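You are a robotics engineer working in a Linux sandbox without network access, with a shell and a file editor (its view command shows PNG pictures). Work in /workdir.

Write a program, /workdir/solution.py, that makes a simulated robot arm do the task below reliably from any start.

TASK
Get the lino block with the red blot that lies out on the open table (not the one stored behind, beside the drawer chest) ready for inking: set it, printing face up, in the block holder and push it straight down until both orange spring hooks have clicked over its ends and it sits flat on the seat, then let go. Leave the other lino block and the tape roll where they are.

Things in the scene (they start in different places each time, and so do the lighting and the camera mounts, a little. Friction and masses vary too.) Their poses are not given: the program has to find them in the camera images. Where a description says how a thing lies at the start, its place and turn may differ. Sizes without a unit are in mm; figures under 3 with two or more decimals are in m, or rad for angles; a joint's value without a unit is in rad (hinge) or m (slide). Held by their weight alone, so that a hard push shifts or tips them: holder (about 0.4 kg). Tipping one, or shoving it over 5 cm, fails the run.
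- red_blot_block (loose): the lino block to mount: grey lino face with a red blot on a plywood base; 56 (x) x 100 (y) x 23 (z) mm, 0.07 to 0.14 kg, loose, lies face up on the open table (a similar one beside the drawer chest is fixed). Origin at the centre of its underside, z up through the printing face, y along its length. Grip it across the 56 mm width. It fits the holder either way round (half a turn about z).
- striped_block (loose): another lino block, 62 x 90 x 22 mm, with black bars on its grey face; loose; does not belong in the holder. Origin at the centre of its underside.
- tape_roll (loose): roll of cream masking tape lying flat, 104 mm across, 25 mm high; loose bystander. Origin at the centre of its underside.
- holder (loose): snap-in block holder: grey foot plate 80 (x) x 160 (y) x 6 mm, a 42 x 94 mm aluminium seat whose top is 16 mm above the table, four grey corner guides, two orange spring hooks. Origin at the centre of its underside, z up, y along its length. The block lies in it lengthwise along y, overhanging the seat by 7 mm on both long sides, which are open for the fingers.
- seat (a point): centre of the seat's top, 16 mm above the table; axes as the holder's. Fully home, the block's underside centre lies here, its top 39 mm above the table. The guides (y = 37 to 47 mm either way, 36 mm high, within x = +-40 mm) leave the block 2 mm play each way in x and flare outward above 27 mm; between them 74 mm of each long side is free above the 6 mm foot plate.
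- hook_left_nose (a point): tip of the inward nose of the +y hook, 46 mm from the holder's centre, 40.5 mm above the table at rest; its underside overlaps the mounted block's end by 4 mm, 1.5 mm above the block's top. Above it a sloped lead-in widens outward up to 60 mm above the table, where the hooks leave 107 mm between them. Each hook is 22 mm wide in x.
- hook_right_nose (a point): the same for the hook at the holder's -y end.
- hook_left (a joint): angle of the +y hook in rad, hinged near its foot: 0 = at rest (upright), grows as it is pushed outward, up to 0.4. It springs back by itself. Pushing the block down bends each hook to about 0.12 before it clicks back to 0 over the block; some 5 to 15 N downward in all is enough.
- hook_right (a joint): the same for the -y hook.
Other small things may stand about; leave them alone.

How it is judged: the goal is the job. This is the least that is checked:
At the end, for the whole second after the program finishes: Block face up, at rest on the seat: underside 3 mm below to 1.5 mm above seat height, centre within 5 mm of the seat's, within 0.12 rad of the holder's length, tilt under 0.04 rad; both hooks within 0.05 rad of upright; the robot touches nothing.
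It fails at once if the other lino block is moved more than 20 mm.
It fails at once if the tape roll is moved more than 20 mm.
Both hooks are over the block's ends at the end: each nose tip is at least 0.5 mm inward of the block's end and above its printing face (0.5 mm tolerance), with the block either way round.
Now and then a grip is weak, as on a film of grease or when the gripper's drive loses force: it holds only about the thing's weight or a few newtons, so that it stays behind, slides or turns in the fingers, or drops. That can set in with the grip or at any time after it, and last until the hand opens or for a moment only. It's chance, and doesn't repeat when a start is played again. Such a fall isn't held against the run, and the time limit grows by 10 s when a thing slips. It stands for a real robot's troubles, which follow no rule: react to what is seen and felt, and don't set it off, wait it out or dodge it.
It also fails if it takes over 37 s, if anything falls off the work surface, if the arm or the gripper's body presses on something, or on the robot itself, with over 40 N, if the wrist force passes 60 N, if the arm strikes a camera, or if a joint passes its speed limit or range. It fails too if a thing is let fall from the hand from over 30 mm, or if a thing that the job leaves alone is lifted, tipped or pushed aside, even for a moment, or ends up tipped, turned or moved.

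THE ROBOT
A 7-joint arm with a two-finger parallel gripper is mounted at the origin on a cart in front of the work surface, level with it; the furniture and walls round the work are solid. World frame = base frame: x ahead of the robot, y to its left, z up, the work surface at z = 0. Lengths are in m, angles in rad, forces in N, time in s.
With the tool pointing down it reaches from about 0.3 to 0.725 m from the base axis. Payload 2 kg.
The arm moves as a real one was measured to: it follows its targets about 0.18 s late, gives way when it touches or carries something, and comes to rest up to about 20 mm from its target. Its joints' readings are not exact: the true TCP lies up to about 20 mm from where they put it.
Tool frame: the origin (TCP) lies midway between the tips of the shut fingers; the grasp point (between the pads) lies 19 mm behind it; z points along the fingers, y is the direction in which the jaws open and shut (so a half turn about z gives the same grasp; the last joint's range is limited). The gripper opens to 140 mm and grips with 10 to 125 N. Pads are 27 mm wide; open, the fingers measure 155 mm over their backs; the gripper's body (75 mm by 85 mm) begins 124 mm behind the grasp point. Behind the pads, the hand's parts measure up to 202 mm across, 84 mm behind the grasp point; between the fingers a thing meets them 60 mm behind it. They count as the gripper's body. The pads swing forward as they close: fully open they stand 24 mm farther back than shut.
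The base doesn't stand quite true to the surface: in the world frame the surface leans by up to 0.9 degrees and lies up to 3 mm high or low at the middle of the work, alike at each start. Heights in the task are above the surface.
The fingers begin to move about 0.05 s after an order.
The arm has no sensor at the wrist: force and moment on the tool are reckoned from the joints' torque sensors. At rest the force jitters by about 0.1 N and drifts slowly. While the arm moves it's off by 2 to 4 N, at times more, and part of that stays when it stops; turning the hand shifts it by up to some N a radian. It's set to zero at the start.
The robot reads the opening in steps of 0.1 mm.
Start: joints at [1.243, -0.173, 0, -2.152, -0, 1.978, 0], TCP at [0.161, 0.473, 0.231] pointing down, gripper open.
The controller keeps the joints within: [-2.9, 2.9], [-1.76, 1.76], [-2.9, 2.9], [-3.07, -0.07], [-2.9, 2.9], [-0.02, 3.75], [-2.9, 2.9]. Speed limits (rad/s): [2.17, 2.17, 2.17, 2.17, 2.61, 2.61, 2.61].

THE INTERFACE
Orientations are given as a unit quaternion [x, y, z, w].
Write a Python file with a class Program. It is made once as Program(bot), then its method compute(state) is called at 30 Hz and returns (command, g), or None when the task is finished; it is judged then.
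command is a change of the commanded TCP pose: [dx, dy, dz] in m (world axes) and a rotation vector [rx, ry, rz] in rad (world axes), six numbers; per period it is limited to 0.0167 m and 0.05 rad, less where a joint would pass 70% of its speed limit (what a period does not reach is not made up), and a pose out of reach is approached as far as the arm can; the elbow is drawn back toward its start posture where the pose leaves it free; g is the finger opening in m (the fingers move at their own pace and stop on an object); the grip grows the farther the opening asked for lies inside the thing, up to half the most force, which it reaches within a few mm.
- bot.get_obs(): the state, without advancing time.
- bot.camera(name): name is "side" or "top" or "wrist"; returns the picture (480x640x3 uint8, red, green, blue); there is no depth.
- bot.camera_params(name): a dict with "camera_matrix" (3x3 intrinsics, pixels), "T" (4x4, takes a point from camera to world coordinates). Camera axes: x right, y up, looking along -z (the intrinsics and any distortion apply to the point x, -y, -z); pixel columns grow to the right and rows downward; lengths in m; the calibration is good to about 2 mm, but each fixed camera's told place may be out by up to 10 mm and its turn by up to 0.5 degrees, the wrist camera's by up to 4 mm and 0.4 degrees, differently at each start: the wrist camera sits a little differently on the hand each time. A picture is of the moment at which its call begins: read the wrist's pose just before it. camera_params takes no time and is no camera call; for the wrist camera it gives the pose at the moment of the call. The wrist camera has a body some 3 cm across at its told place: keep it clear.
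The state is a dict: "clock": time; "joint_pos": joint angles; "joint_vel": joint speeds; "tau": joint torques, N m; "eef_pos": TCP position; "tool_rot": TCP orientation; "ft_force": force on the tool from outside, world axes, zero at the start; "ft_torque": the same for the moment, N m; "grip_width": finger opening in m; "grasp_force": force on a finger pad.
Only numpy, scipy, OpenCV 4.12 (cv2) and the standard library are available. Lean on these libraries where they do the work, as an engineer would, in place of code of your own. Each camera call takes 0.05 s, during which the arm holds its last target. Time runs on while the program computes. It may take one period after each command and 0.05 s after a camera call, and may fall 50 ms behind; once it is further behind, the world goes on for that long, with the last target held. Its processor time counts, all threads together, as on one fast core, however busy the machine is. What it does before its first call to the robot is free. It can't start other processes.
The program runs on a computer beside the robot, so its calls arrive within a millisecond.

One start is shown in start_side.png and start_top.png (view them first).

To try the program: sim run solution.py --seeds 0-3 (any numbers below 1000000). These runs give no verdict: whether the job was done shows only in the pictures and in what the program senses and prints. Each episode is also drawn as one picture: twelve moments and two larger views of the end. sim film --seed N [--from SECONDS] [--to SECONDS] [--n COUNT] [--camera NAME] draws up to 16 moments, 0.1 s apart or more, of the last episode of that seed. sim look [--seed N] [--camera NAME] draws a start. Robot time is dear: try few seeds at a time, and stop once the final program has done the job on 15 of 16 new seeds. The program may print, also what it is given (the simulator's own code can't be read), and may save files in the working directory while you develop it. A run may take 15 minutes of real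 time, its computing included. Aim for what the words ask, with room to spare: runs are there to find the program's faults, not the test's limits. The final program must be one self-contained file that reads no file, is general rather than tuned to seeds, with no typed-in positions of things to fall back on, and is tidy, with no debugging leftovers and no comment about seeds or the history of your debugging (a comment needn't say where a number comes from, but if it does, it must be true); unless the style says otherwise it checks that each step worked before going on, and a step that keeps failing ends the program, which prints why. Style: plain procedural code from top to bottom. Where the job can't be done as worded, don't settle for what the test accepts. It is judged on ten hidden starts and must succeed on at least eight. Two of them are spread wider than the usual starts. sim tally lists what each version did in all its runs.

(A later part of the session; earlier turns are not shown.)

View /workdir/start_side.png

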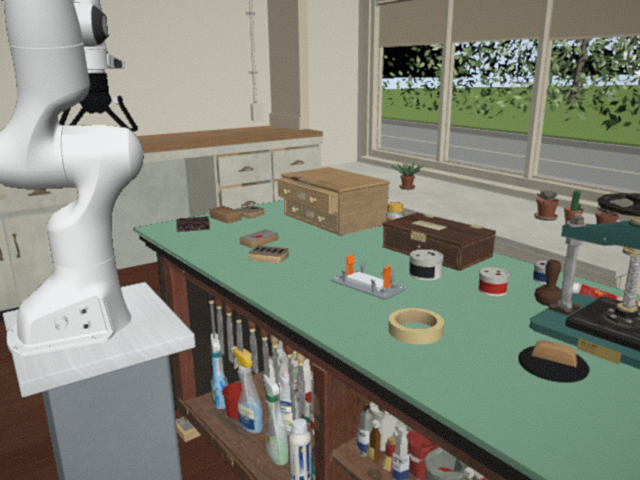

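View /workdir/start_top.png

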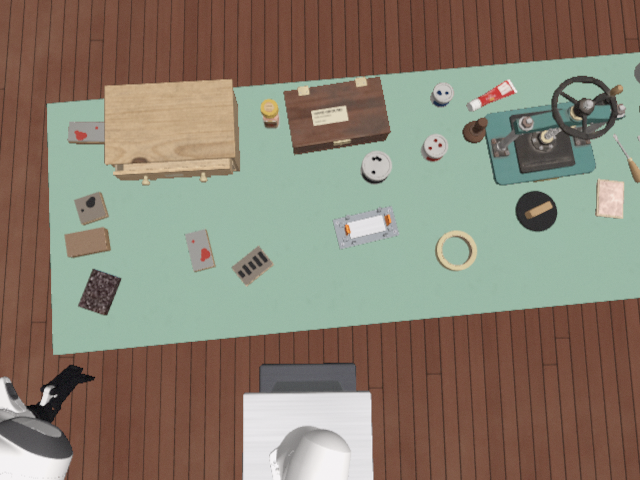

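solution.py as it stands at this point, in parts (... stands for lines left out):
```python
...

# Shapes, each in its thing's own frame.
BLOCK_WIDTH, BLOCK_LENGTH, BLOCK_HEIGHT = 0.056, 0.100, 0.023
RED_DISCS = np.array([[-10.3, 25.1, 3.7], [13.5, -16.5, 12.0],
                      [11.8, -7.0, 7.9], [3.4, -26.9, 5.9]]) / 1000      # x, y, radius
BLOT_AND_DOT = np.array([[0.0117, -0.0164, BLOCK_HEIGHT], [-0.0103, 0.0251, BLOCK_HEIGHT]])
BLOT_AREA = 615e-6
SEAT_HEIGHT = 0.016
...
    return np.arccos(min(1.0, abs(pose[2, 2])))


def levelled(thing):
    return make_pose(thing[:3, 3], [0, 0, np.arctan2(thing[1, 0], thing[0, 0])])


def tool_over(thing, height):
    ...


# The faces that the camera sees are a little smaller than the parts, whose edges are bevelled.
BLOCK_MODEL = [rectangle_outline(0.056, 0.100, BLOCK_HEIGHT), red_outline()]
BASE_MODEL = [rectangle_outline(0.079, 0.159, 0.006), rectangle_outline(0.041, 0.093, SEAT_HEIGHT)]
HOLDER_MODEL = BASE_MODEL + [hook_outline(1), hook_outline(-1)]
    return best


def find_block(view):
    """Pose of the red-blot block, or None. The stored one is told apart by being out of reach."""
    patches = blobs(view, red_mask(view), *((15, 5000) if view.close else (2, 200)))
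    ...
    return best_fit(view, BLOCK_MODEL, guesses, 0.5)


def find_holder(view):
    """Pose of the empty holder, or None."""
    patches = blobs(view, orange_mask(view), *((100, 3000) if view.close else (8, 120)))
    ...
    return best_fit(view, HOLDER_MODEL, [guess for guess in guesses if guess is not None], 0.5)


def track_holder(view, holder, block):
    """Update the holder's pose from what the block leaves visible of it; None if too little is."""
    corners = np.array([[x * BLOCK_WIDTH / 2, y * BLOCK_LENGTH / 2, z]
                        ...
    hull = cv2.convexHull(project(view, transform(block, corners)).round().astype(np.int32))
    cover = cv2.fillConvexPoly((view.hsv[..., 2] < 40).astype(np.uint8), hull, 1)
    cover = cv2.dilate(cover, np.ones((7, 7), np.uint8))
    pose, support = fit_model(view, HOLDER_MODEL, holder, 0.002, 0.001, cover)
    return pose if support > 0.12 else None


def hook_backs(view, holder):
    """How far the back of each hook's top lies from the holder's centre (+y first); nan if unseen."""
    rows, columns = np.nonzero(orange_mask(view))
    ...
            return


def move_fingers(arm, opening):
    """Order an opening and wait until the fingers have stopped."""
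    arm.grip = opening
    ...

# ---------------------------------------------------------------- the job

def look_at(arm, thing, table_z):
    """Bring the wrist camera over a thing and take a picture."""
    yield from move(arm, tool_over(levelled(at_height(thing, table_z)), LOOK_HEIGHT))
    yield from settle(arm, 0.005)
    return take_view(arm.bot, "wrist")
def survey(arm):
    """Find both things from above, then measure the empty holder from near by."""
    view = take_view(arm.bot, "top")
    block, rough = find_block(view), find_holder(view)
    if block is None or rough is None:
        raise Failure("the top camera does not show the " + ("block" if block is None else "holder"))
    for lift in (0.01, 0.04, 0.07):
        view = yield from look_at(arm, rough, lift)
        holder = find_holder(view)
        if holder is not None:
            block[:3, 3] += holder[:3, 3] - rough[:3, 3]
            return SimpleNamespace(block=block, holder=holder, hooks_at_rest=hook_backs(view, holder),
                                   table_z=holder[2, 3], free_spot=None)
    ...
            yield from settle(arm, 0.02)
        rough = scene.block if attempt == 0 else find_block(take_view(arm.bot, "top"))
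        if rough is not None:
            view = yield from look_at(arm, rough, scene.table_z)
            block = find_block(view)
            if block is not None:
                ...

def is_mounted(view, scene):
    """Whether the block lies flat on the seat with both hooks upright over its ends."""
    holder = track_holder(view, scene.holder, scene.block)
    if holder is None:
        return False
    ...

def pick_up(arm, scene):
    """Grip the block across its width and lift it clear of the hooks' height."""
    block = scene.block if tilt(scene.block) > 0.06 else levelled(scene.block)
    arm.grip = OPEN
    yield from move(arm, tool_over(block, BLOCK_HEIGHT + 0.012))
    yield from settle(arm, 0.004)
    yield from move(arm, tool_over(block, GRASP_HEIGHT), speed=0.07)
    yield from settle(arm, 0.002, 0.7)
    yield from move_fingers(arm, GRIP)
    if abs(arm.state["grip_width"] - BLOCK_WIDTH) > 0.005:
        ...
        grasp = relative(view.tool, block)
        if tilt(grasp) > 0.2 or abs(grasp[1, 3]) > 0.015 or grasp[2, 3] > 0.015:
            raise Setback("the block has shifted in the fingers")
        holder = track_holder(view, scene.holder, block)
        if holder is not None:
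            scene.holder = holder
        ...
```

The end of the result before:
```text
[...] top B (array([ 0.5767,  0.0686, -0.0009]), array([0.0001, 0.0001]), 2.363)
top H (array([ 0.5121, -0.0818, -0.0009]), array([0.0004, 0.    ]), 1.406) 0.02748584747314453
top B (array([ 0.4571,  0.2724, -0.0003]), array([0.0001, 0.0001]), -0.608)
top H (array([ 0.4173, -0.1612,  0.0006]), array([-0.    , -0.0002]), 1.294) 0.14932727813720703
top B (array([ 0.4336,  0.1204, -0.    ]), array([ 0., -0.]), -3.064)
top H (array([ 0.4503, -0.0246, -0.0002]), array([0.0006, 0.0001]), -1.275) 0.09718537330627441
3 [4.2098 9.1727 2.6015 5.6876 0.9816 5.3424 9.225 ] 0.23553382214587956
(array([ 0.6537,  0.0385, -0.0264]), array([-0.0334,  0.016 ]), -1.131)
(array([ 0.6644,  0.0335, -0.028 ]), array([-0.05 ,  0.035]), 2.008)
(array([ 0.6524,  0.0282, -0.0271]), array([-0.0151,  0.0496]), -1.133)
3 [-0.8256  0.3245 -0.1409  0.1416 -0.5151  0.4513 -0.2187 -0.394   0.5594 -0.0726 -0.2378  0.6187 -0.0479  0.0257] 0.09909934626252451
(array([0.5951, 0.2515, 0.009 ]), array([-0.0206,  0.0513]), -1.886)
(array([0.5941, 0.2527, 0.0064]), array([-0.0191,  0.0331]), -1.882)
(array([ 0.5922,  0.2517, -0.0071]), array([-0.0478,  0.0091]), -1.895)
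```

```bash
cd /workdir; python3 - <<'E'
s=open('solution.py').read()
s=s.replace('''[[-10.3, 25.1, 3.7], [13.5, -16.5, 12.0],
                      [11.8, -7.0, 7.9], [3.4, -26.9, 5.9]]''','''[[-10.0, 25.0, 3.9], [13.0, -16.0, 11.8],
                      [11.4, -6.4, 7.8], [3.2, -26.3, 5.9]]''').replace("[[0.0117, -0.0164, BLOCK_HEIGHT], [-0.0103, 0.0251,","[[0.0113, -0.0159, BLOCK_HEIGHT], [-0.010, 0.025,")
s=s.replace("rectangle_outline(0.056, 0.100,","rectangle_outline(0.0545, 0.0985,")
s=s.replace('''def levelled(thing):
    return make_pose(thing[:3, 3], [0, 0, np.arctan2(thing[1, 0], thing[0, 0])])
''','''def levelled(thing, ground):
    """The thing's pose, turned about its origin to lie parallel to the ground frame."""
    turn = Rotation.align_vectors(ground[None, :3, 2], thing[None, :3, 2])[0]
    return moved(thing, np.r_[0, 0, 0, turn.as_rotvec()])
''')
s=s.replace('''def look_at(arm, thing, table_z):''','''def look_at(arm, thing, ground):''').replace("levelled(at_height(thing, table_z))","levelled(at_height(thing, ground[2, 3]), ground)")
s=s.replace("look_at(arm, rough, lift)","look_at(arm, rough, above(rough, lift))").replace("look_at(arm, rough, scene.table_z)","look_at(arm, rough, scene.holder)")
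s=s.replace("    block = scene.block if tilt(scene.block) > 0.06 else levelled(scene.block)\n","""    lies_flat = tilt(relative(scene.block, scene.holder)) < 0.1
    block = levelled(scene.block, scene.holder) if lies_flat else scene.block
""")
s=s.replace("def track_holder(view, holder, block):","def track_holder(view, model, holder, block):").replace("fit_model(view, HOLDER_MODEL, holder, 0.002","fit_model(view, model, holder, 0.002").replace("track_holder(view, scene.holder, scene.block)","track_holder(view, BASE_MODEL, scene.holder, scene.block)").replace("track_holder(view, scene.holder, block)","track_holder(view, HOLDER_MODEL, scene.holder, block)")
open('solution.py','w').write(s)
E
cat > tail.py <<'E'

import pickle
np.set_printoptions(precision=4,suppress=True,linewidth=200)
LOG=[];PICS=[];A=[]
def sh(T): return None if T is None else f"{(T[:3,3]*1000).round(1)} n{T[:2,2].round(3)} yaw{np.arctan2(T[1,1],T[0,1]):.3f}"
def now(): return '%.2f'%A[0].state['clock']
class Bot:
    def __init__(s,b): s.b=b;s.get_obs=b.get_obs;s.camera_params=b.camera_params
    def camera(s,n):
        o=s.b.get_obs();p=s.b.camera_params(n);i=s.b.camera(n);PICS.append((n,i,p,o));return i
def wrap(n,extra=None):
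    f=globals()[n]
    def g(*a,**k):
        r=f(*a,**k);print(now(),n,sh(r) if getattr(r,'shape',0)==(4,4) else r,extra(a,r) if extra and r is not None else '');return r
    globals()[n]=g
wrap('find_block',lambda a,r:'tool in block '+sh(relative(a[0].tool,r)));wrap('find_holder');wrap('track_holder',lambda a,r:'block in holder '+sh(relative(a[3],r)));wrap('hook_backs')
def wrapg(n):
    f=globals()[n]
    def g(arm,*a,**k):
        t=now();r=yield from f(arm,*a,**k);e=difference(tool_pose(arm.state),arm.targets[-1])
        print('  ',t,now(),n,r,'err',(e*1000).round(1),'F',arm.state['ft_force'].round(1),'w %.4f %.0f'%(arm.state['grip_width'],arm.state['grasp_force']));return r
    globals()[n]=g
for n in('settle','push_down','move_fingers'):wrapg(n)
P0=Program
class Program(P0):
    def __init__(s,b):
        LOG.clear();PICS.clear();A.clear();P0.__init__(s,Bot(b));A.append(s.arm);s.saved=False
    def compute(s,st):
        r=P0.compute(s,st);LOG.append((st,s.arm.targets[-1],s.arm.commanded))
        if r is None or (st['clock']>36 and not s.saved):
            s.saved=True;n='d/run_%d.pkl'%(PICS[0][2]['T'][0,3]*1e6);print(n);pickle.dump((LOG,PICS),open(n,'wb'))
        return r
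E
cat solution.py tail.py > dev.py; sim run dev.py --seeds 1-2
```

```text
seed 1: ran (18.02 s, 0.17 s of it while the program computed)
  peaks (forces smoothed over 0.04 s; joint_speed as a share of its limit): {'wrist_N': 17.93, 'joint_speed': 0.73}
  printed:
    0.00 find_block [571.5 269.9  -0.8] n[0. 0.] yaw-1.867 tool in block [452.1 -74.3 229.8] n[0.    0.004] yaw3.110
    0.00 find_holder [634.2  55.7   0.4] n[ 0. -0.] yaw-1.122 
       2.69 2.86 settle None err [ 3.6  1.2 -1.3 -3.4 -0.9 -0.8] F [ 1.   3.2 -1.1] w 0.1399 0
    2.86 find_holder [654.6  35.1   9. ] n[-0.04   0.026] yaw-1.130 
    2.86 hook_backs [0.0573 0.0563] 
       3.81 4.58 settle None err [-1.5  4.2  0.6  2.6 -5.   1.6] F [-0.2  1.2 -1.1] w 0.1399 0
    4.58 find_block [595.1 251.9   6.9] n[-0.02   0.043] yaw-1.884 tool in block [  6.2   2.3 102.8] n[-0.017 -0.026] yaw-3.125
       5.16 6.16 settle None err [-2.8 -2.4 -2.3  1.2  1.1 -0.6] F [-0.2  1.5  0.2] w 0.0780 0
       6.59 7.29 settle None err [ 6.4  3.3  0.1  2.8 -8.1  0.4] F [-0.2  0.1  0.1] w 0.0780 0
       7.29 7.62 move_fingers None err [  7.5   2.6   2.3   4.5 -10.3  -0.3] F [-0.1  0.8 -0.8] w 0.0517 66
       9.12 9.86 settle None err [ 2.3 -2.2 -1.3  1.6 -5.5  0.1] F [ 0.2  2.4 -0.2] w 0.0517 66
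    9.86 find_block [656.4  33.4  84.9] n[-0.036  0.025] yaw-1.126 tool in block [ 1.8 -2.5  6.9] n[-0.009  0.003] yaw3.138
    9.86 track_holder [655.1  35.    8.4] n[-0.04   0.026] yaw-1.130 block in holder [-2.4  5.1 76.3] n[-0.003  0.003] yaw1.574
       10.14 11.14 settle None err [ 1.6  0.9 -0.9  3.6  1.8  0.1] F [ 2.8  2.9 -1.7] w 0.0517 66
    11.14 find_block [654.1  37.6  74.6] n[-0.039  0.025] yaw-1.129 tool in block [ 1.8 -2.5  6.7] n[-0.009  0.001] yaw3.137
    11.14 track_holder [655.   35.4   7.9] n[-0.041  0.028] yaw-1.130 block in holder [-1.8  0.5 66.7] n[-0.     0.003] yaw1.572
       11.26 11.59 settle None err [-0.3 -0.6 -0.4  0.3  0.8 -0.3] F [ 3.3  2.  -1.1] w 0.0517 66
    11.59 find_block [652.   36.6  74.7] n[-0.044  0.029] yaw-1.130 tool in block [ 1.8 -2.6  6.5] n[-0.006 -0.002] yaw3.137
    11.59 track_holder [655.1  35.4   7.5] n[-0.042  0.029] yaw-1.128 block in holder [ 0.6  0.6 67.2] n[ 0.002 -0.   ] yaw1.568
       11.59 14.84 push_down True err [ 1.6  0.3  0.4  0.7 -3.8 -1.1] F [0.6 2.4 3.7] w 0.0517 66
       14.84 15.18 move_fingers None err [ 0.9  1.4 -0.9  1.2 -1.8  0.3] F [0.8 1.6 1.1] w 0.0780 0
       15.84 16.68 settle None err [ 4.1  0.1  2.1  0.5 -8.1  0.6] F [-0.1  3.1  1.3] w 0.1399 0
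    16.68 find_block [657.3  32.8  26.1] n[-0.033  0.086] yaw-1.129 tool in block [ 0.6  0.9 83.7] n[-0.039 -0.044] yaw3.142
    16.68 track_holder [656.4  32.7   8.6] n[-0.042  0.029] yaw-1.131 block in holder [-1.3  1.  17.5] n[-0.032 -0.048] yaw1.574
    16.68 hook_backs [0.057  0.0564] 
    done: the block is on the seat, under both hooks
    d/run_324530.pkl
seed 2: ran (32.98 s, 0.08 s of it while the program computed)
  peaks (forces smoothed over 0.04 s; joint_speed as a share of its limit): {'wrist_N': 18.11, 'joint_speed': 0.5}
  printed:
    0.00 find_block [471.  343.5  -0.6] n[0. 0.] yaw0.479 tool in block [-258.1 -215.4  229.6] n[ 0.003 -0.003] yaw0.764
    0.00 find_holder [ 574.6 -200.1   -0.5] n[-0. -0.] yaw1.159 
       3.20 3.37 settle None err [ 3.5 -1.6 -2.9 -7.4  3.5 -0.6] F [ 1.8 -1.4  0.7] w 0.1399 0
    3.37 find_holder [ 569.3 -211.6    8.2] n[0.011 0.051] yaw-1.992 
    3.37 hook_backs [0.0593 0.0554] 
       5.52 5.78 settle None err [ 3.2  2.2 -3.  -1.8  2.1 -0.2] F [-0.5 -1.3  1.4] w 0.1399 0
    5.78 find_block [478.4 338.6   2.6] n[0.01  0.014] yaw0.469 tool in block [ -3.6  -8.6 102.3] n[ 0.033 -0.02 ] yaw0.011
       6.37 7.37 settle None err [-2.3 -4.3 -0.8 -7.8  3.2 -1.4] F [-2.1 -0.3  0.8] w 0.0780 0
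    8.0 s: the hand met something
       8.03 8.20 move_fingers None err [ 0.3 -0.5 -6.  -4.2  3.4 -0.7] F [-0.6 -1.6  0.3] w 0.0780 0
       9.00 10.00 settle None err [ 3.4  2.5  1.3  4.7 -5.8 -0.2] F [-0.5 -1.6 -0. ] w 0.1399 0
    10.00 find_block [478.2 338.7   2.3] n[0.031 0.007] yaw0.472 tool in block [ -4.2   3.6 107.2] n[0.046 0.005] yaw-0.006
       10.58 11.55 settle None err [-1.6 -1.  -0.2  1.7  1.6 -1.9] F [-0.7 -2.2  0.1] w 0.0780 0
    12.2 s: the hand met something
       12.22 12.38 move_fingers None err [-0.3 -0.4 -5.8 -3.6  5.8  2.7] F [-0.  -2.  -0.8] w 0.0780 0
       13.18 14.18 settle None err [ 3.3  2.9  1.5  5.4 -6.6  4.7] F [ 2.  -1.2 -0.8] w 0.1399 0
    14.18 find_block [478.5 338.8   1.9] n[0.013 0.005] yaw0.467 tool in block [ -4.7   4.3 107.8] n[ 0.041 -0.01 ] yaw0.010
       14.77 15.73 settle None err [-2.1 -0.8 -0.3  1.8  2.7 -1.2] F [-0.3 -0.8  0.5] w 0.0780 0
    16.4 s: the hand met something
       16.40 16.57 move_fingers None err [-0.8  0.3 -5.5 -1.8  7.  -1.8] F [ 0.5 -1.  -0.9] w 0.0780 0
       17.37 18.37 settle None err [ 3.6  2.7  1.5  3.6 -8.2  3. ] F [-0.4  0.2  1.4] w 0.1399 0
    18.37 find_block [478.2 338.8   2.3] n[0.03  0.008] yaw0.471 tool in block [ -5.9   3.4 107.4] n[0.047 0.007] yaw-0.004
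       18.95 19.92 settle None err [-1.4 -1.3 -0.3 -0.5  0.  -6.1] F [ 0.4 -0.6 -1. ] w 0.0780 0
       20.35 21.05 settle None err [ 1.8  1.4 -1.   1.8 -0.5  0.6] F [-0.5 -0.1 -1.5] w 0.0780 0
       21.05 21.38 move_fingers None err [ 3.   2.3  2.1  4.7 -4.5  0.6] F [ 0.   0.1 -2.9] w 0.0519 66
       24.08 24.82 settle None err [ 2.  -1.9 -1.8  8.1  0.2 -6.5] F [-0.5 -2.3 -0.7] w 0.0519 66
    24.82 find_block [ 569.2 -211.7   84.9] n[-0.     0.003] yaw1.145 tool in block [1.7 3.5 5.5] n[ 0.006 -0.041] yaw-0.001
    24.82 track_holder [ 570.  -211.2    8. ] n[0.011 0.052] yaw-1.994 block in holder [-0.4  4.8 76.7] n[-0.009  0.05 ] yaw-1.575
       25.13 26.13 settle None err [-0.8  0.8 -0.7  0.4  0.9  0.6] F [ 0.8 -1.7 -0.7] w 0.0519 66
    26.13 find_block [ 569.8 -206.8   74.2] n[0.017 0.05 ] yaw1.149 tool in block [1.8 3.5 5.6] n[ 0.011 -0.041] yaw-0.002
    26.13 track_holder [ 570.5 -210.8    7.6] n[0.011 0.052] yaw-1.993 block in holder [ 1.5  0.2 66.7] n[-0.006 -0.001] yaw-1.570
       26.25 26.48 settle None err [ 0.3 -0.6 -0.1 -0.2  0.6 -0.1] F [-0.1 -2.  -1.5] w 0.0519 66
    26.48 find_block [ 571.6 -207.9   74.6] n[0.012 0.054] yaw1.149 tool in block [1.7 3.5 5.5] n[ 0.01  -0.039] yaw-0.002
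    26.48 track_holder [ 570.5 -210.8    7.4] n[0.011 0.053] yaw-1.994 block in holder [-0.6  0.4 67.3] n[-0.001 -0.002] yaw-1.570
       26.48 29.80 push_down True err [ 1.1 -0.3  1.9 -1.  -3.8  0.9] F [ 0.7 -1.3  3.4] w 0.0519 67
       29.80 30.13 move_fingers None err [-4.7 -2.   1.1 -0.8 11.1 -0.1] F [ 0.  -1.8  0.2] w 0.0780 0
       30.83 31.63 settle None err [ 2.9  0.1  0.4 -2.3 -3.8  0. ] F [ 0.4  0.7 -1.4] w 0.1399 0
    31.63 find_block [ 569.1 -213.4   25.7] n[0.029 0.07 ] yaw1.144 tool in block [ 1.6  4.1 82.4] n[0.014 0.023] yaw0.004
    31.63 track_holder [ 569.7 -212.2    8.3] n[0.011 0.052] yaw-1.994 block in holder [-0.2  2.2 17.3] n[-0.009 -0.024] yaw-1.575
    31.63 hook_backs [0.0597 0.0554] 
    done: the block is on the seat, under both hooks
    d/run_314321.pkl
seed 1 drawn, picture: /workdir/pics/film_5_1.png
seed 2 drawn, picture: /workdir/pics/film_5_2.png
2 run
```

View /workdir/pics/film_5_2.png

```bash
cd /workdir; cat > tr.py <<'E'
import sys,pickle,numpy as np,solution as S
np.set_printoptions(precision=1,suppress=True,linewidth=220,floatmode='fixed',sign=' ')
L,P=pickle.load(open(f'd/run_{sys.argv[1]}.pkl','rb'))
a,b=map(float,sys.argv[2:4]);L=[l for l in L if a<=l[0]['clock']<=b];q0=L[0][0]['joint_pos']
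for st,t,c in L[::int(sys.argv[4])]:
    T=S.tool_pose(st);print('%.2f z%.1f'%(st['clock'],T[2,3]*1e3),'e',S.difference(T,t)*1e3,'c',S.difference(c,t)*1e3,'F',st['ft_force'],'q',((st['joint_pos']-q0)*1e3).round().astype(int),'%.1f %.0f'%(st['grip_width']*1e3,st['grasp_force']))
E
cat > mo.py <<'E'
import sys,pickle,numpy as np,cv2
I=[]
for a in sys.argv[1:]:
    n,*k=a.split(':');P=pickle.load(open(f'd/run_{n}.pkl','rb'))[1]
    I+=[P[int(i)][1][...,::-1] for i in (k[0].split(',') if k else range(len(P)))]
I+=[I[0]*0]*(-len(I)%3)
cv2.imwrite('m.png',np.vstack([np.hstack(I[i:i+3]) for i in range(0,len(I),3)]))
E
python3 mo.py 324530:1,5,6 314321:1,2,-2; python3 tr.py 324530 4.5 7.7 3; echo; python3 tr.py 324530 11.5 15.3 3; echo; python3 tr.py 314321 7.3 8.2 2
```

View /workdir/m.png

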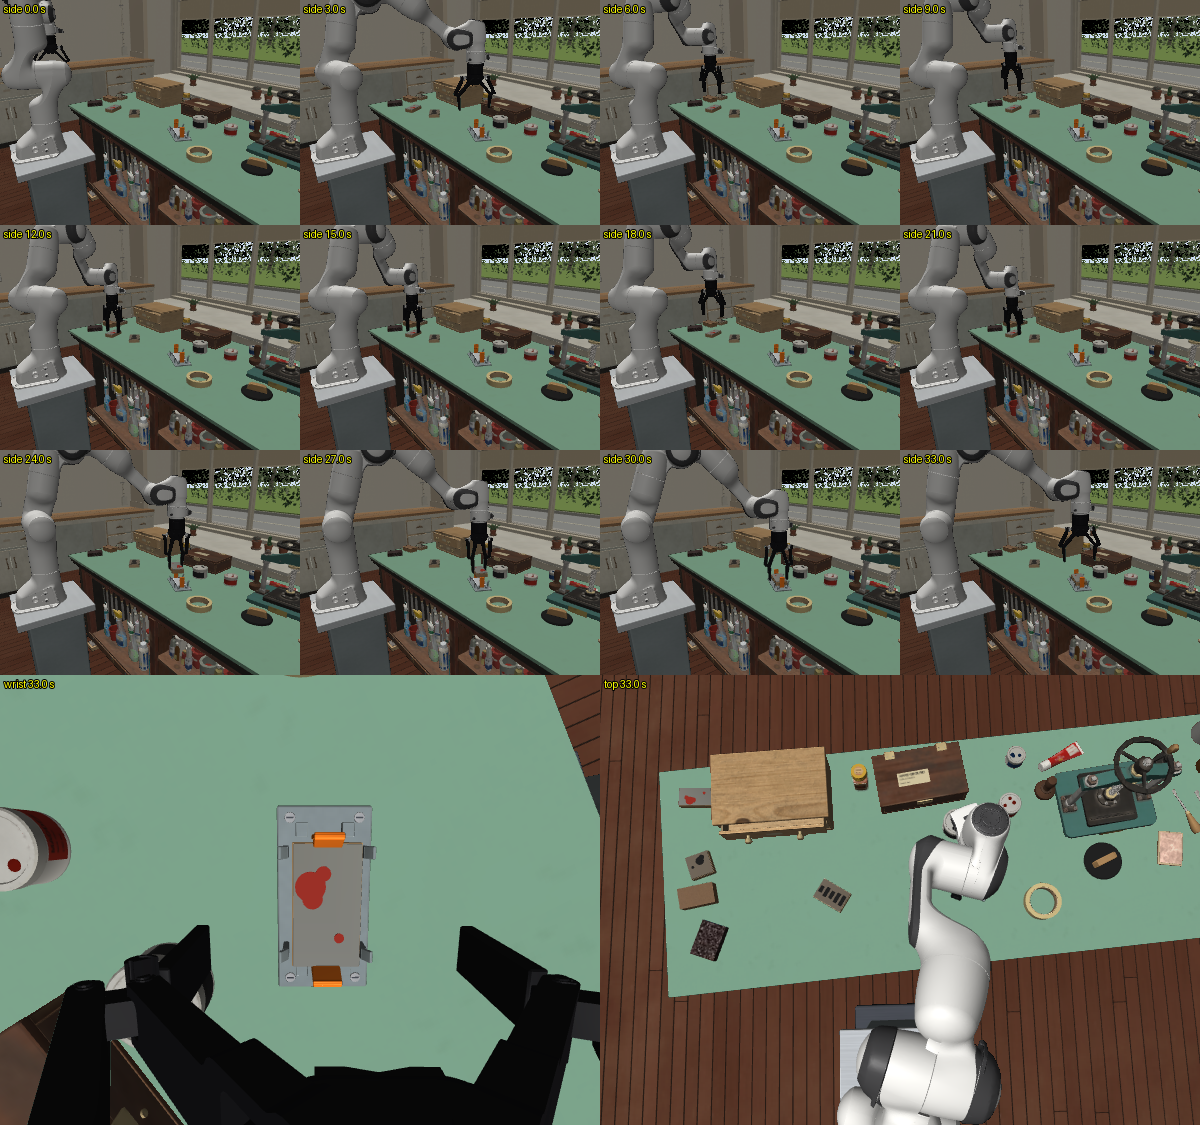

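```text
4.51 z110.5 e [-2.3  4.5  1.6  3.9 -5.4  1.2] c [  8.1   4.3   1.0 -13.0 -17.6 -43.6] F [-0.7  0.3 -1.3] q [ 0  0  0  0  0  0  0] 139.9 0
4.66 z108.2 e [-0.1  1.4  2.1  0.9 -4.1 -0.8] c [  7.1   4.8   2.2 -12.1 -16.5 -42.3] F [-1.1  0.8 -0.5] q [-14   7  10   5  -4   0   0] 139.9 0
4.76 z107.2 e [ 0.8 -2.8 13.8 -0.2 -3.3 -3.3] c [  5.4   7.7   1.9 -11.5 -15.4 -37.3] F [-0.0  1.4 -0.1] q [-26  10  15   7  -6   0   0] 121.9 0
4.86 z105.4 e [-0.7 -4.6 30.0 -0.4 -0.2 -1.3] c [  4.9  10.2  -1.6 -11.4 -16.6 -33.9] F [ 1.0  0.7  1.7] q [-35  12  22   8  -7   0   0] 96.9 0
4.96 z99.1 e [-2.9 -2.8 41.7 -0.8  3.1  6.0] c [  5.7  10.4  -7.2 -11.1 -19.4 -35.7] F [ 0.3 -0.5  1.6] q [-42  23  32   8  -7   8   0] 78.2 0
5.06 z84.8 e [-1.6  1.0 40.0 -1.0 -0.8 11.5] c [  4.9   8.0 -11.5 -10.7 -17.4 -40.4] F [-0.2  1.5  2.0] q [-48  48  44   6  -7  39   4] 78.0 0
5.16 z62.5 e [ 0.5  2.8 20.6 -4.2 -3.6 10.0] c [  3.5   5.9  -9.2  -7.7 -14.4 -43.5] F [ 0.3  2.5  2.7] q [-54  86  54   1  -7  83  10] 78.0 0
5.26 z39.7 e [  1.0   0.9  -2.2 -10.7   0.5   6.2] c [  3.0   6.4   0.3  -0.4 -16.4 -44.6] F [ 0.5  2.7 -1.5] q [-62 124  61  -2  -7 118  15] 78.0 0
5.36 z26.6 e [  0.8  -2.5 -15.3 -15.0   6.9   2.5] c [  3.0   9.0  10.9   7.8 -22.2 -44.4] F [ 0.5  1.0 -1.7] q [-72 147  67  -2  -7 133  15] 78.0 0
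5.46 z27.1 e [  2.0  -3.7 -14.7 -11.9   6.3  -1.2] c [  1.8  11.2  15.9  11.4 -24.8 -42.3] F [-0.0  0.3 -0.3] q [-80 146  73  -2  -7 134  15] 78.0 0
5.56 z35.7 e [ 5.3 -1.4 -6.2 -2.2 -3.9 -2.2] c [ -1.8  10.8  14.5   7.9 -18.6 -40.9] F [ 0.7  0.7 -0.5] q [-86 132  79  -2  -7 134  15] 78.0 0
5.66 z45.9 e [  8.4   3.1   4.0   8.9 -16.2  -0.4] c [ -6.7   7.5   8.1  -0.9  -6.4 -41.5] F [-0.9  1.1  0.5] q [-90 115  85  -2  -7 134  15] 78.0 0
5.76 z51.2 e [  8.8   6.6   9.3  15.6 -21.7   0.8] c [-10.5   3.1   1.7 -10.5   5.2 -42.5] F [ 0.4  0.6  2.1] q [-92 106  91  -4  -7 134  17] 78.0 0
5.86 z48.8 e [  5.2   6.4   7.0  14.7 -15.8   0.5] c [-11.0   0.6  -0.2 -16.2   9.0 -42.5] F [ 0.0  0.2  1.2] q [-95 104  95 -10  -8 134  19] 78.0 0
5.96 z43.5 e [-0.2  2.6  1.6  8.1 -5.3  0.1] c [ -8.4   1.2   1.7 -16.5   6.3 -42.4] F [-1.2  1.8  0.1] q [-99 105  99 -22 -12 134  20] 78.0 0
6.06 z40.0 e [-3.1 -1.1 -1.9  2.6  0.7 -0.2] c [ -5.7   3.4   4.1 -14.8   2.9 -42.1] F [-0.0  1.0 -0.1] q [-104  105  102  -29  -17  134   22] 78.0 0
6.16 z39.6 e [-2.8 -2.4 -1.7  1.2  1.1 -0.6] c [ -4.7   5.1   5.3 -14.5   2.2 -41.8] F [-0.2  1.5  0.2] q [-108  105  105  -30  -21  133   23] 78.0 0
6.26 z39.6 e [-3.1 -2.1  4.7  1.2  1.0 -0.6] c [ -3.6   5.9   5.7 -15.0   1.8 -41.5] F [-0.8  1.5  0.2] q [-112  105  109  -29  -23  133   24] 78.0 0
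6.36 z39.7 e [-3.7 -0.6 15.1  1.7  0.7 -0.1] c [ -2.2   5.7   3.9 -15.9   1.7 -41.7] F [-1.1  1.5  0.1] q [-115  105  114  -29  -25  133   27] 78.0 0
6.46 z38.3 e [-5.1  0.4 23.2  1.3  2.9  0.1] c [  0.1   5.3  -0.3 -16.3  -0.3 -41.9] F [-0.7  1.6  0.8] q [-117  107  119  -29  -27  133   30] 78.0 0
6.56 z32.2 e [-7.7 -0.8 21.3 -2.6 11.4 -0.3] c [  4.2   6.2  -4.1 -13.6  -8.6 -41.6] F [ 1.3  2.9  0.8] q [-122  117  123  -29  -28  134   30] 78.0 0
6.66 z21.6 e [-8.1 -2.8 10.7 -6.2 16.2 -1.2] c [  7.8   8.2  -4.2  -9.3 -17.7 -40.7] F [ 0.8  2.2  1.3] q [-127  135  127  -29  -29  146   30] 78.0 0
6.76 z10.6 e [-5.4 -3.7 -0.3 -6.9 12.4 -1.3] c [  8.8  10.2  -0.3  -6.1 -21.0 -40.1] F [ 0.2 -0.0  0.1] q [-132  157  130  -27  -31  170   30] 78.0 0
6.86 z3.9 e [-2.3 -3.2 -7.0 -6.5  8.3 -0.6] c [  8.3  11.2   4.9  -3.7 -22.4 -40.2] F [ 1.4  2.1 -0.8] q [-136  173  134  -21  -33  184   31] 78.0 0
6.96 z3.7 e [-0.0 -1.3 -7.2 -4.6  5.3 -0.0] c [  7.2  10.8   7.9  -2.7 -23.1 -40.4] F [ 1.6  1.7 -0.0] q [-139  178  137  -14  -34  186   32] 78.0 0
7.06 z7.0 e [ 3.4  1.9 -3.9 -0.5 -1.5  0.4] c [  4.3   8.7   7.9  -4.4 -19.4 -40.8] F [ 2.3  0.3 -0.3] q [-140  178  140   -7  -34  186   34] 78.0 0
7.16 z9.7 e [ 5.5  3.6 -1.2  2.1 -6.3  0.6] c [  1.0   6.3   7.1  -6.5 -14.5 -41.1] F [ 0.4  0.6 -0.1] q [-141  176  143   -3  -36  186   36] 78.0 0
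7.26 z10.9 e [ 6.2  3.6 -0.0  2.8 -7.9  0.5] c [ -1.8   4.9   6.6  -8.0 -10.5 -41.3] F [-0.2  0.2 -0.2] q [-144  174  144   -3  -37  186   36] 78.0 0
7.36 z10.9 e [ 6.6  2.6  0.0  2.7 -8.0 -0.0] c [  1.9   7.0   6.5  -6.3 -15.3 -41.0] F [-0.3  0.0  0.2] q [-147  174  147   -3  -39  186   36] 75.6 0
7.46 z11.2 e [ 7.0  2.2  0.3  3.0 -8.4 -0.1] c [  1.9   7.0   6.5  -6.3 -15.3 -41.0] F [-4.8 -1.5  8.1] q [-150  173  149   -3  -41  186   37] 52.4 48
7.56 z13.6 e [  7.9   2.7   2.6   4.7 -11.1  -0.4] c [  1.9   7.0   6.5  -6.3 -15.3 -41.0] F [-0.6  0.6  0.2] q [-153  170  152   -3  -42  185   38] 51.8 66
7.66 z13.0 e [-0.3 -0.0 -3.3 -0.2  0.4  0.0] c [ -5.4   4.4   4.5 -10.5  -5.2 -40.8] F [-0.2  0.3 -0.5] q [-155  170  154   -4  -43  185   39] 51.8 66

11.53 z81.3 e [-0.1 -0.5 -0.1  0.7  0.6 -0.3] c [ -0.8   3.9   8.7  -9.9 -37.2 -31.4] F [ 3.3  1.8 -1.0] q [ 0  0  0  0  0  0  0] 51.8 66
11.68 z80.9 e [-0.5 -0.7  2.1  0.0  0.7 -0.5] c [ -0.5   4.3   9.0  -9.6 -37.6 -31.3] F [ 3.2  1.8 -1.2] q [ 0  0  0 -1 -1  1  1] 51.8 66
11.78 z80.9 e [-0.5 -0.6  5.9 -0.0  0.0 -0.7] c [ -0.5   4.6   8.2  -9.5 -37.5 -31.0] F [ 3.1  1.9 -1.5] q [ 0  0  0 -1 -1  2  1] 51.8 66
11.88 z80.2 e [-0.6 -0.3  9.1  0.2 -1.4 -0.7] c [ -0.3   4.7   6.7  -9.7 -36.4 -30.8] F [ 3.1  1.2 -1.2] q [ 0  0  0 -4 -1  5  1] 51.8 66
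11.97 z78.2 e [-1.5 -0.1 10.9  0.3 -2.5 -0.6] c [  0.5   4.7   4.9  -9.9 -35.1 -30.8] F [ 3.2  1.2 -0.5] q [  0   0   1 -10  -1  12   1] 51.8 66
12.07 z75.1 e [-3.2  0.1 11.8  0.3 -2.3 -0.4] c [  2.4   4.7   2.9  -9.9 -34.4 -30.8] F [ 2.9  0.9  0.0] q [  0   0   1 -18  -2  20   2] 51.8 66
12.18 z71.2 e [-4.1  0.1 11.7  0.0 -1.7 -0.3] c [  4.5   4.7   1.3  -9.8 -34.2 -30.9] F [ 2.6  1.6 -0.8] q [  0   4   1 -23  -2  28   2] 51.8 66
12.28 z66.2 e [-3.7  0.2 10.5 -0.5 -1.9  0.0] c [  5.6   4.7   0.7  -9.4 -33.6 -31.2] F [ 1.7  1.4  0.8] q [  0  13   1 -23  -2  37   2] 51.8 66
12.38 z60.8 e [-2.6  0.1  9.1 -1.1 -3.3  0.3] c [  6.0   4.7   0.9  -8.6 -31.6 -31.5] F [ 0.8  1.7  1.9] q [  0  23   1 -23  -3  49   2] 51.8 66
12.47 z56.8 e [-2.0  0.3  8.9 -1.3 -4.2  0.4] c [  6.4   4.6   0.5  -8.0 -29.7 -31.9] F [ 1.3  2.3  3.3] q [  0  31   1 -23  -3  57   2] 51.8 66
12.57 z53.7 e [-2.2  0.4  9.7 -1.4 -3.3  0.5] c [  7.2   4.5  -0.7  -7.3 -28.9 -32.2] F [ 0.7  3.5  3.2] q [  0  36   1 -23  -3  61   2] 51.8 66
12.68 z49.3 e [-2.8  0.5  9.2 -1.8 -0.8  0.5] c [  8.5   4.3  -1.0  -6.4 -29.9 -32.6] F [ 0.7  4.2  3.5] q [  0  44   1 -23  -3  66   2] 51.8 66
12.78 z44.1 e [-2.8  0.3  7.8 -2.2  0.4  0.3] c [  9.6   4.3  -0.4  -5.4 -30.8 -32.7] F [-0.3  3.4  2.0] q [  0  53   1 -23  -3  74   2] 51.8 66
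12.88 z38.7 e [-2.7  0.1  6.3 -2.4  1.0 -0.0] c [ 10.4   4.5   0.9  -4.3 -31.6 -32.7] F [ 0.7  3.6  1.1] q [ -1  63   1 -23  -3  83   2] 51.8 66
12.97 z34.2 e [-2.5  0.0  4.4 -2.5  1.5 -0.2] c [ 11.3   4.6  -0.8  -3.3 -32.5 -32.6] F [ 1.9  3.7 -0.3] q [ -2  71   2 -23  -3  90   2] 51.8 66
13.07 z30.2 e [-2.5  0.3  0.4 -2.2  2.8  0.2] c [ 12.3   4.3  -4.8  -2.5 -34.3 -32.8] F [ 0.4  2.3  3.9] q [ -3  79   3 -22  -3  96   2] 51.8 66
13.18 z30.3 e [-0.1 -0.1  0.4 -1.8 -1.6 -0.6] c [ 11.2   4.5  -8.8  -1.9 -31.6 -32.2] F [ 0.1  2.1  4.1] q [ -4  82   3 -18  -3  99   2] 51.8 66
13.28 z30.2 e [ 0.8 -0.3  0.3 -1.3 -2.9 -1.3] c [ 10.4   4.8 -12.8  -1.7 -29.7 -31.4] F [ 0.0  2.8  6.3] q [ -6  83   4 -17  -3 101   2] 51.8 66
13.38 z30.0 e [ 0.8 -0.4  0.1 -0.8 -2.8 -1.5] c [ 10.1   4.9 -16.5  -1.6 -28.7 -30.6] F [-0.7  2.5  9.0] q [ -7  84   6 -16  -3 101   2] 51.8 67
13.47 z29.9 e [ 0.8 -0.4  0.0 -0.6 -2.6 -1.7] c [  9.8   5.1 -19.6  -1.4 -27.7 -29.9] F [-0.7  2.5 11.1] q [ -8  84   6 -16  -3 101   2] 51.8 67
13.57 z29.8 e [ 0.8 -0.4 -0.1 -0.5 -2.5 -1.7] c [  9.5   5.3 -22.1  -1.3 -26.8 -29.1] F [-1.1  2.4 12.9] q [ -8  84   6 -16  -3 101   2] 51.8 67
13.68 z29.7 e [ 0.7 -0.4 -0.1 -0.3 -2.4 -1.8] c [  9.2   5.5 -24.3  -1.2 -25.8 -28.4] F [-1.2  2.3 14.3] q [ -8  84   7 -16  -3 101   2] 51.8 67
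13.78 z29.7 e [ 0.7 -0.4 -0.2 -0.3 -2.4 -1.8] c [  8.9   5.6 -26.0  -1.2 -24.9 -27.6] F [-1.4  2.3 15.3] q [ -8  84   7 -16  -3 101   2] 51.8 67
13.88 z29.6 e [ 0.7 -0.4 -0.2 -0.2 -2.3 -1.9] c [  8.7   5.8 -27.5  -1.1 -24.0 -26.9] F [-1.5  2.2 16.3] q [ -9  84   7 -16  -3 101   2] 51.8 67
13.97 z29.6 e [ 0.7 -0.4 -0.2 -0.1 -2.3 -1.9] c [  8.4   6.0 -28.8  -1.1 -23.2 -26.1] F [-1.6  2.1 17.0] q [ -9  84   7 -16  -3 101   2] 51.8 67
14.07 z29.6 e [ 0.7 -0.4 -0.3 -0.1 -2.2 -1.9] c [  8.1   6.1 -29.8  -1.1 -22.3 -25.3] F [-1.9  2.1 17.8] q [ -9  84   7 -16  -3 101   2] 51.8 67
14.18 z29.6 e [ 0.7 -0.4 -0.3 -0.0 -2.2 -1.9] c [  7.8   6.3 -27.7  -1.1 -21.4 -24.6] F [-2.0  2.0 18.3] q [ -9  84   7 -16  -3 101   2] 51.8 68
14.28 z29.6 e [ 0.7 -0.4 -0.3 -0.0 -2.2 -1.9] c [  7.6   6.4 -19.9  -1.1 -20.6 -23.8] F [-2.1  2.0 18.6] q [ -9  84   7 -16  -3 101   2] 51.8 68
14.38 z29.7 e [ 0.9 -0.3 -0.1  0.1 -2.6 -1.8] c [  7.1   6.5 -13.3  -1.2 -19.3 -23.1] F [-0.6  1.8 13.1] q [ -9  84   8 -16  -3 101   2] 51.8 67
14.47 z29.9 e [ 1.1 -0.2  0.0  0.3 -2.9 -1.7] c [  6.6   6.5  -8.3  -1.4 -18.1 -22.4] F [-0.6  1.8 10.3] q [ -9  84   8 -16  -3 101   2] 51.8 67
14.57 z30.0 e [ 1.2 -0.0  0.1  0.4 -3.2 -1.6] c [  6.0   6.5  -4.4  -1.6 -16.7 -21.9] F [-0.3  2.0  7.9] q [ -9  84   8 -15  -3 101   2] 51.8 67
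14.68 z30.1 e [ 1.4  0.1  0.3  0.5 -3.4 -1.4] c [  5.4   6.4  -1.3  -1.9 -15.1 -21.4] F [ 0.2  2.2  5.9] q [ -9  84   8 -15  -3 101   2] 51.8 67
14.78 z30.2 e [ 1.5  0.3  0.4  0.6 -3.7 -1.2] c [  4.8   6.2   1.1  -2.1 -13.6 -21.0] F [ 0.4  2.2  4.4] q [ -9  84   9 -15  -3 101   2] 51.8 66
14.88 z30.3 e [ 1.6  0.4  0.5  0.7 -3.9 -1.1] c [  5.5   6.3   1.8  -1.9 -15.3 -21.6] F [ 0.6  2.5  3.3] q [ -9  84   9 -15  -3 101   2] 51.8 66
14.97 z29.9 e [ 1.4  0.7  0.0  0.8 -3.2 -0.7] c [  5.5   6.3   1.8  -1.9 -15.3 -21.6] F [ 1.0  2.7  1.0] q [ -9  85   9 -15  -3 101   2] 70.0 0
15.07 z29.3 e [ 1.1  1.2 -0.6  1.1 -2.2 -0.0] c [  5.5   6.3   1.8  -1.9 -15.3 -21.6] F [ 1.1  2.1  0.7] q [ -9  86  10 -15  -3 101   2] 78.0 0
15.18 z29.0 e [ 0.0  0.0 -0.8  0.0  0.0  0.0] c [  4.5   4.9   2.7  -3.0 -13.5 -21.9] F [ 0.8  1.6  1.1] q [ -9  86  10 -15  -3 101   2] 78.0 0
15.28 z28.9 e [ -0.0   0.0 -11.2   0.0   0.1   0.0] c [  4.5   4.8   3.5  -3.0 -13.5 -21.9] F [ 0.8  1.7  0.9] q [ -9  86  10 -15  -3 101   2] 78.0 0

7.30 z37.0 e [-2.0 -4.3 -0.5 -7.5  2.8 -1.8] c [ -2.5  -2.4   3.1 -11.5   1.7 -13.7] F [-2.3 -1.2  0.3] q [ 0  0  0  0  0  0  0] 78.0 0
7.37 z36.8 e [-2.3 -4.2 -0.2 -7.8  3.2 -1.4] c [ -1.7  -1.3   3.4  -9.2   0.7 -13.5] F [-2.1 -0.3  0.8] q [ 0  0  0  0  0  0  0] 78.0 0
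7.43 z36.8 e [-2.6 -3.6  3.4 -7.8  3.2 -0.5] c [ -0.9  -0.5   3.4  -7.1  -0.2 -13.8] F [-1.6 -0.4  0.7] q [ 1  0  0  0  0  0  0] 78.0 0
7.50 z36.8 e [-2.9 -2.8  9.5 -7.8  3.2  0.5] c [  0.1   0.1   2.8  -5.1  -1.0 -14.5] F [-2.2 -0.2  0.0] q [ 2  0  0  0  0  0  0] 78.0 0
7.57 z36.8 e [-3.1 -2.1 16.5 -7.9  3.2  1.3] c [  1.1   0.6   0.9  -2.9  -1.9 -15.3] F [-2.6 -0.6  0.6] q [ 4  0  0  0  0  0  0] 78.0 0
7.63 z36.0 e [-3.3 -1.9 22.4 -8.8  4.0  1.5] c [  2.1   1.3  -1.9  -0.1  -3.4 -15.8] F [-2.5 -0.7  0.9] q [ 4  1 -1  0  0  0  0] 78.0 0
7.70 z33.5 e [-2.9 -1.7 24.9 -8.8  4.1  1.2] c [  2.8   1.9  -5.1   2.3  -4.5 -16.0] F [-1.8 -1.4  0.2] q [ 5  6 -2  0  0  5  0] 78.0 0
7.77 z28.5 e [-1.5 -1.2 21.9 -6.9  2.3  0.5] c [  2.4   2.1  -7.4   3.1  -4.2 -15.7] F [-2.0 -0.8  1.2] q [ 5 16 -4 -1  0 18  0] 78.0 0
7.83 z21.1 e [-0.0 -0.8 14.4 -4.7  0.5 -0.3] c [  1.7   2.0  -7.6   3.2  -3.4 -15.2] F [-0.5 -1.1  0.9] q [ 5 31 -5 -2  0 36  0] 78.0 0
7.90 z12.3 e [ 0.7 -0.8  5.7 -3.8  0.8 -1.0] c [  1.1   2.2  -5.3   3.7  -3.7 -14.6] F [-0.9 -2.2 -0.6] q [ 5 47 -7 -2  0 54  0] 78.0 0
7.97 z4.3 e [ 0.4 -1.2 -2.3 -4.7  3.2 -1.3] c [  1.1   2.7  -1.3   5.4  -5.9 -14.1] F [ 0.1 -2.2 -0.2] q [ 5 62 -7 -2  0 66  0] 78.0 0
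8.03 z-1.0 e [-0.2 -1.5 -7.6 -5.5  5.6 -1.5] c [  1.3   2.1  -3.1   3.3  -4.5 -14.7] F [-4.8 -4.6 28.6] q [ 5 72 -8 -2  0 74  0] 78.0 18
8.10 z0.1 e [ 0.3 -1.0 -6.5 -4.5  4.1 -1.5] c [  1.3   2.1  -3.1   3.3  -4.5 -14.7] F [ 0.4 -1.5  1.5] q [ 6 71 -8 -2  1 74  0] 78.0 0
8.17 z0.6 e [ 0.4 -0.6 -6.0 -4.1  3.5 -1.0] c [  1.3   2.1  -3.1   3.3  -4.5 -14.7] F [-0.3 -1.6  1.2] q [ 6 70 -8 -2  1 74  0] 78.0 0
```

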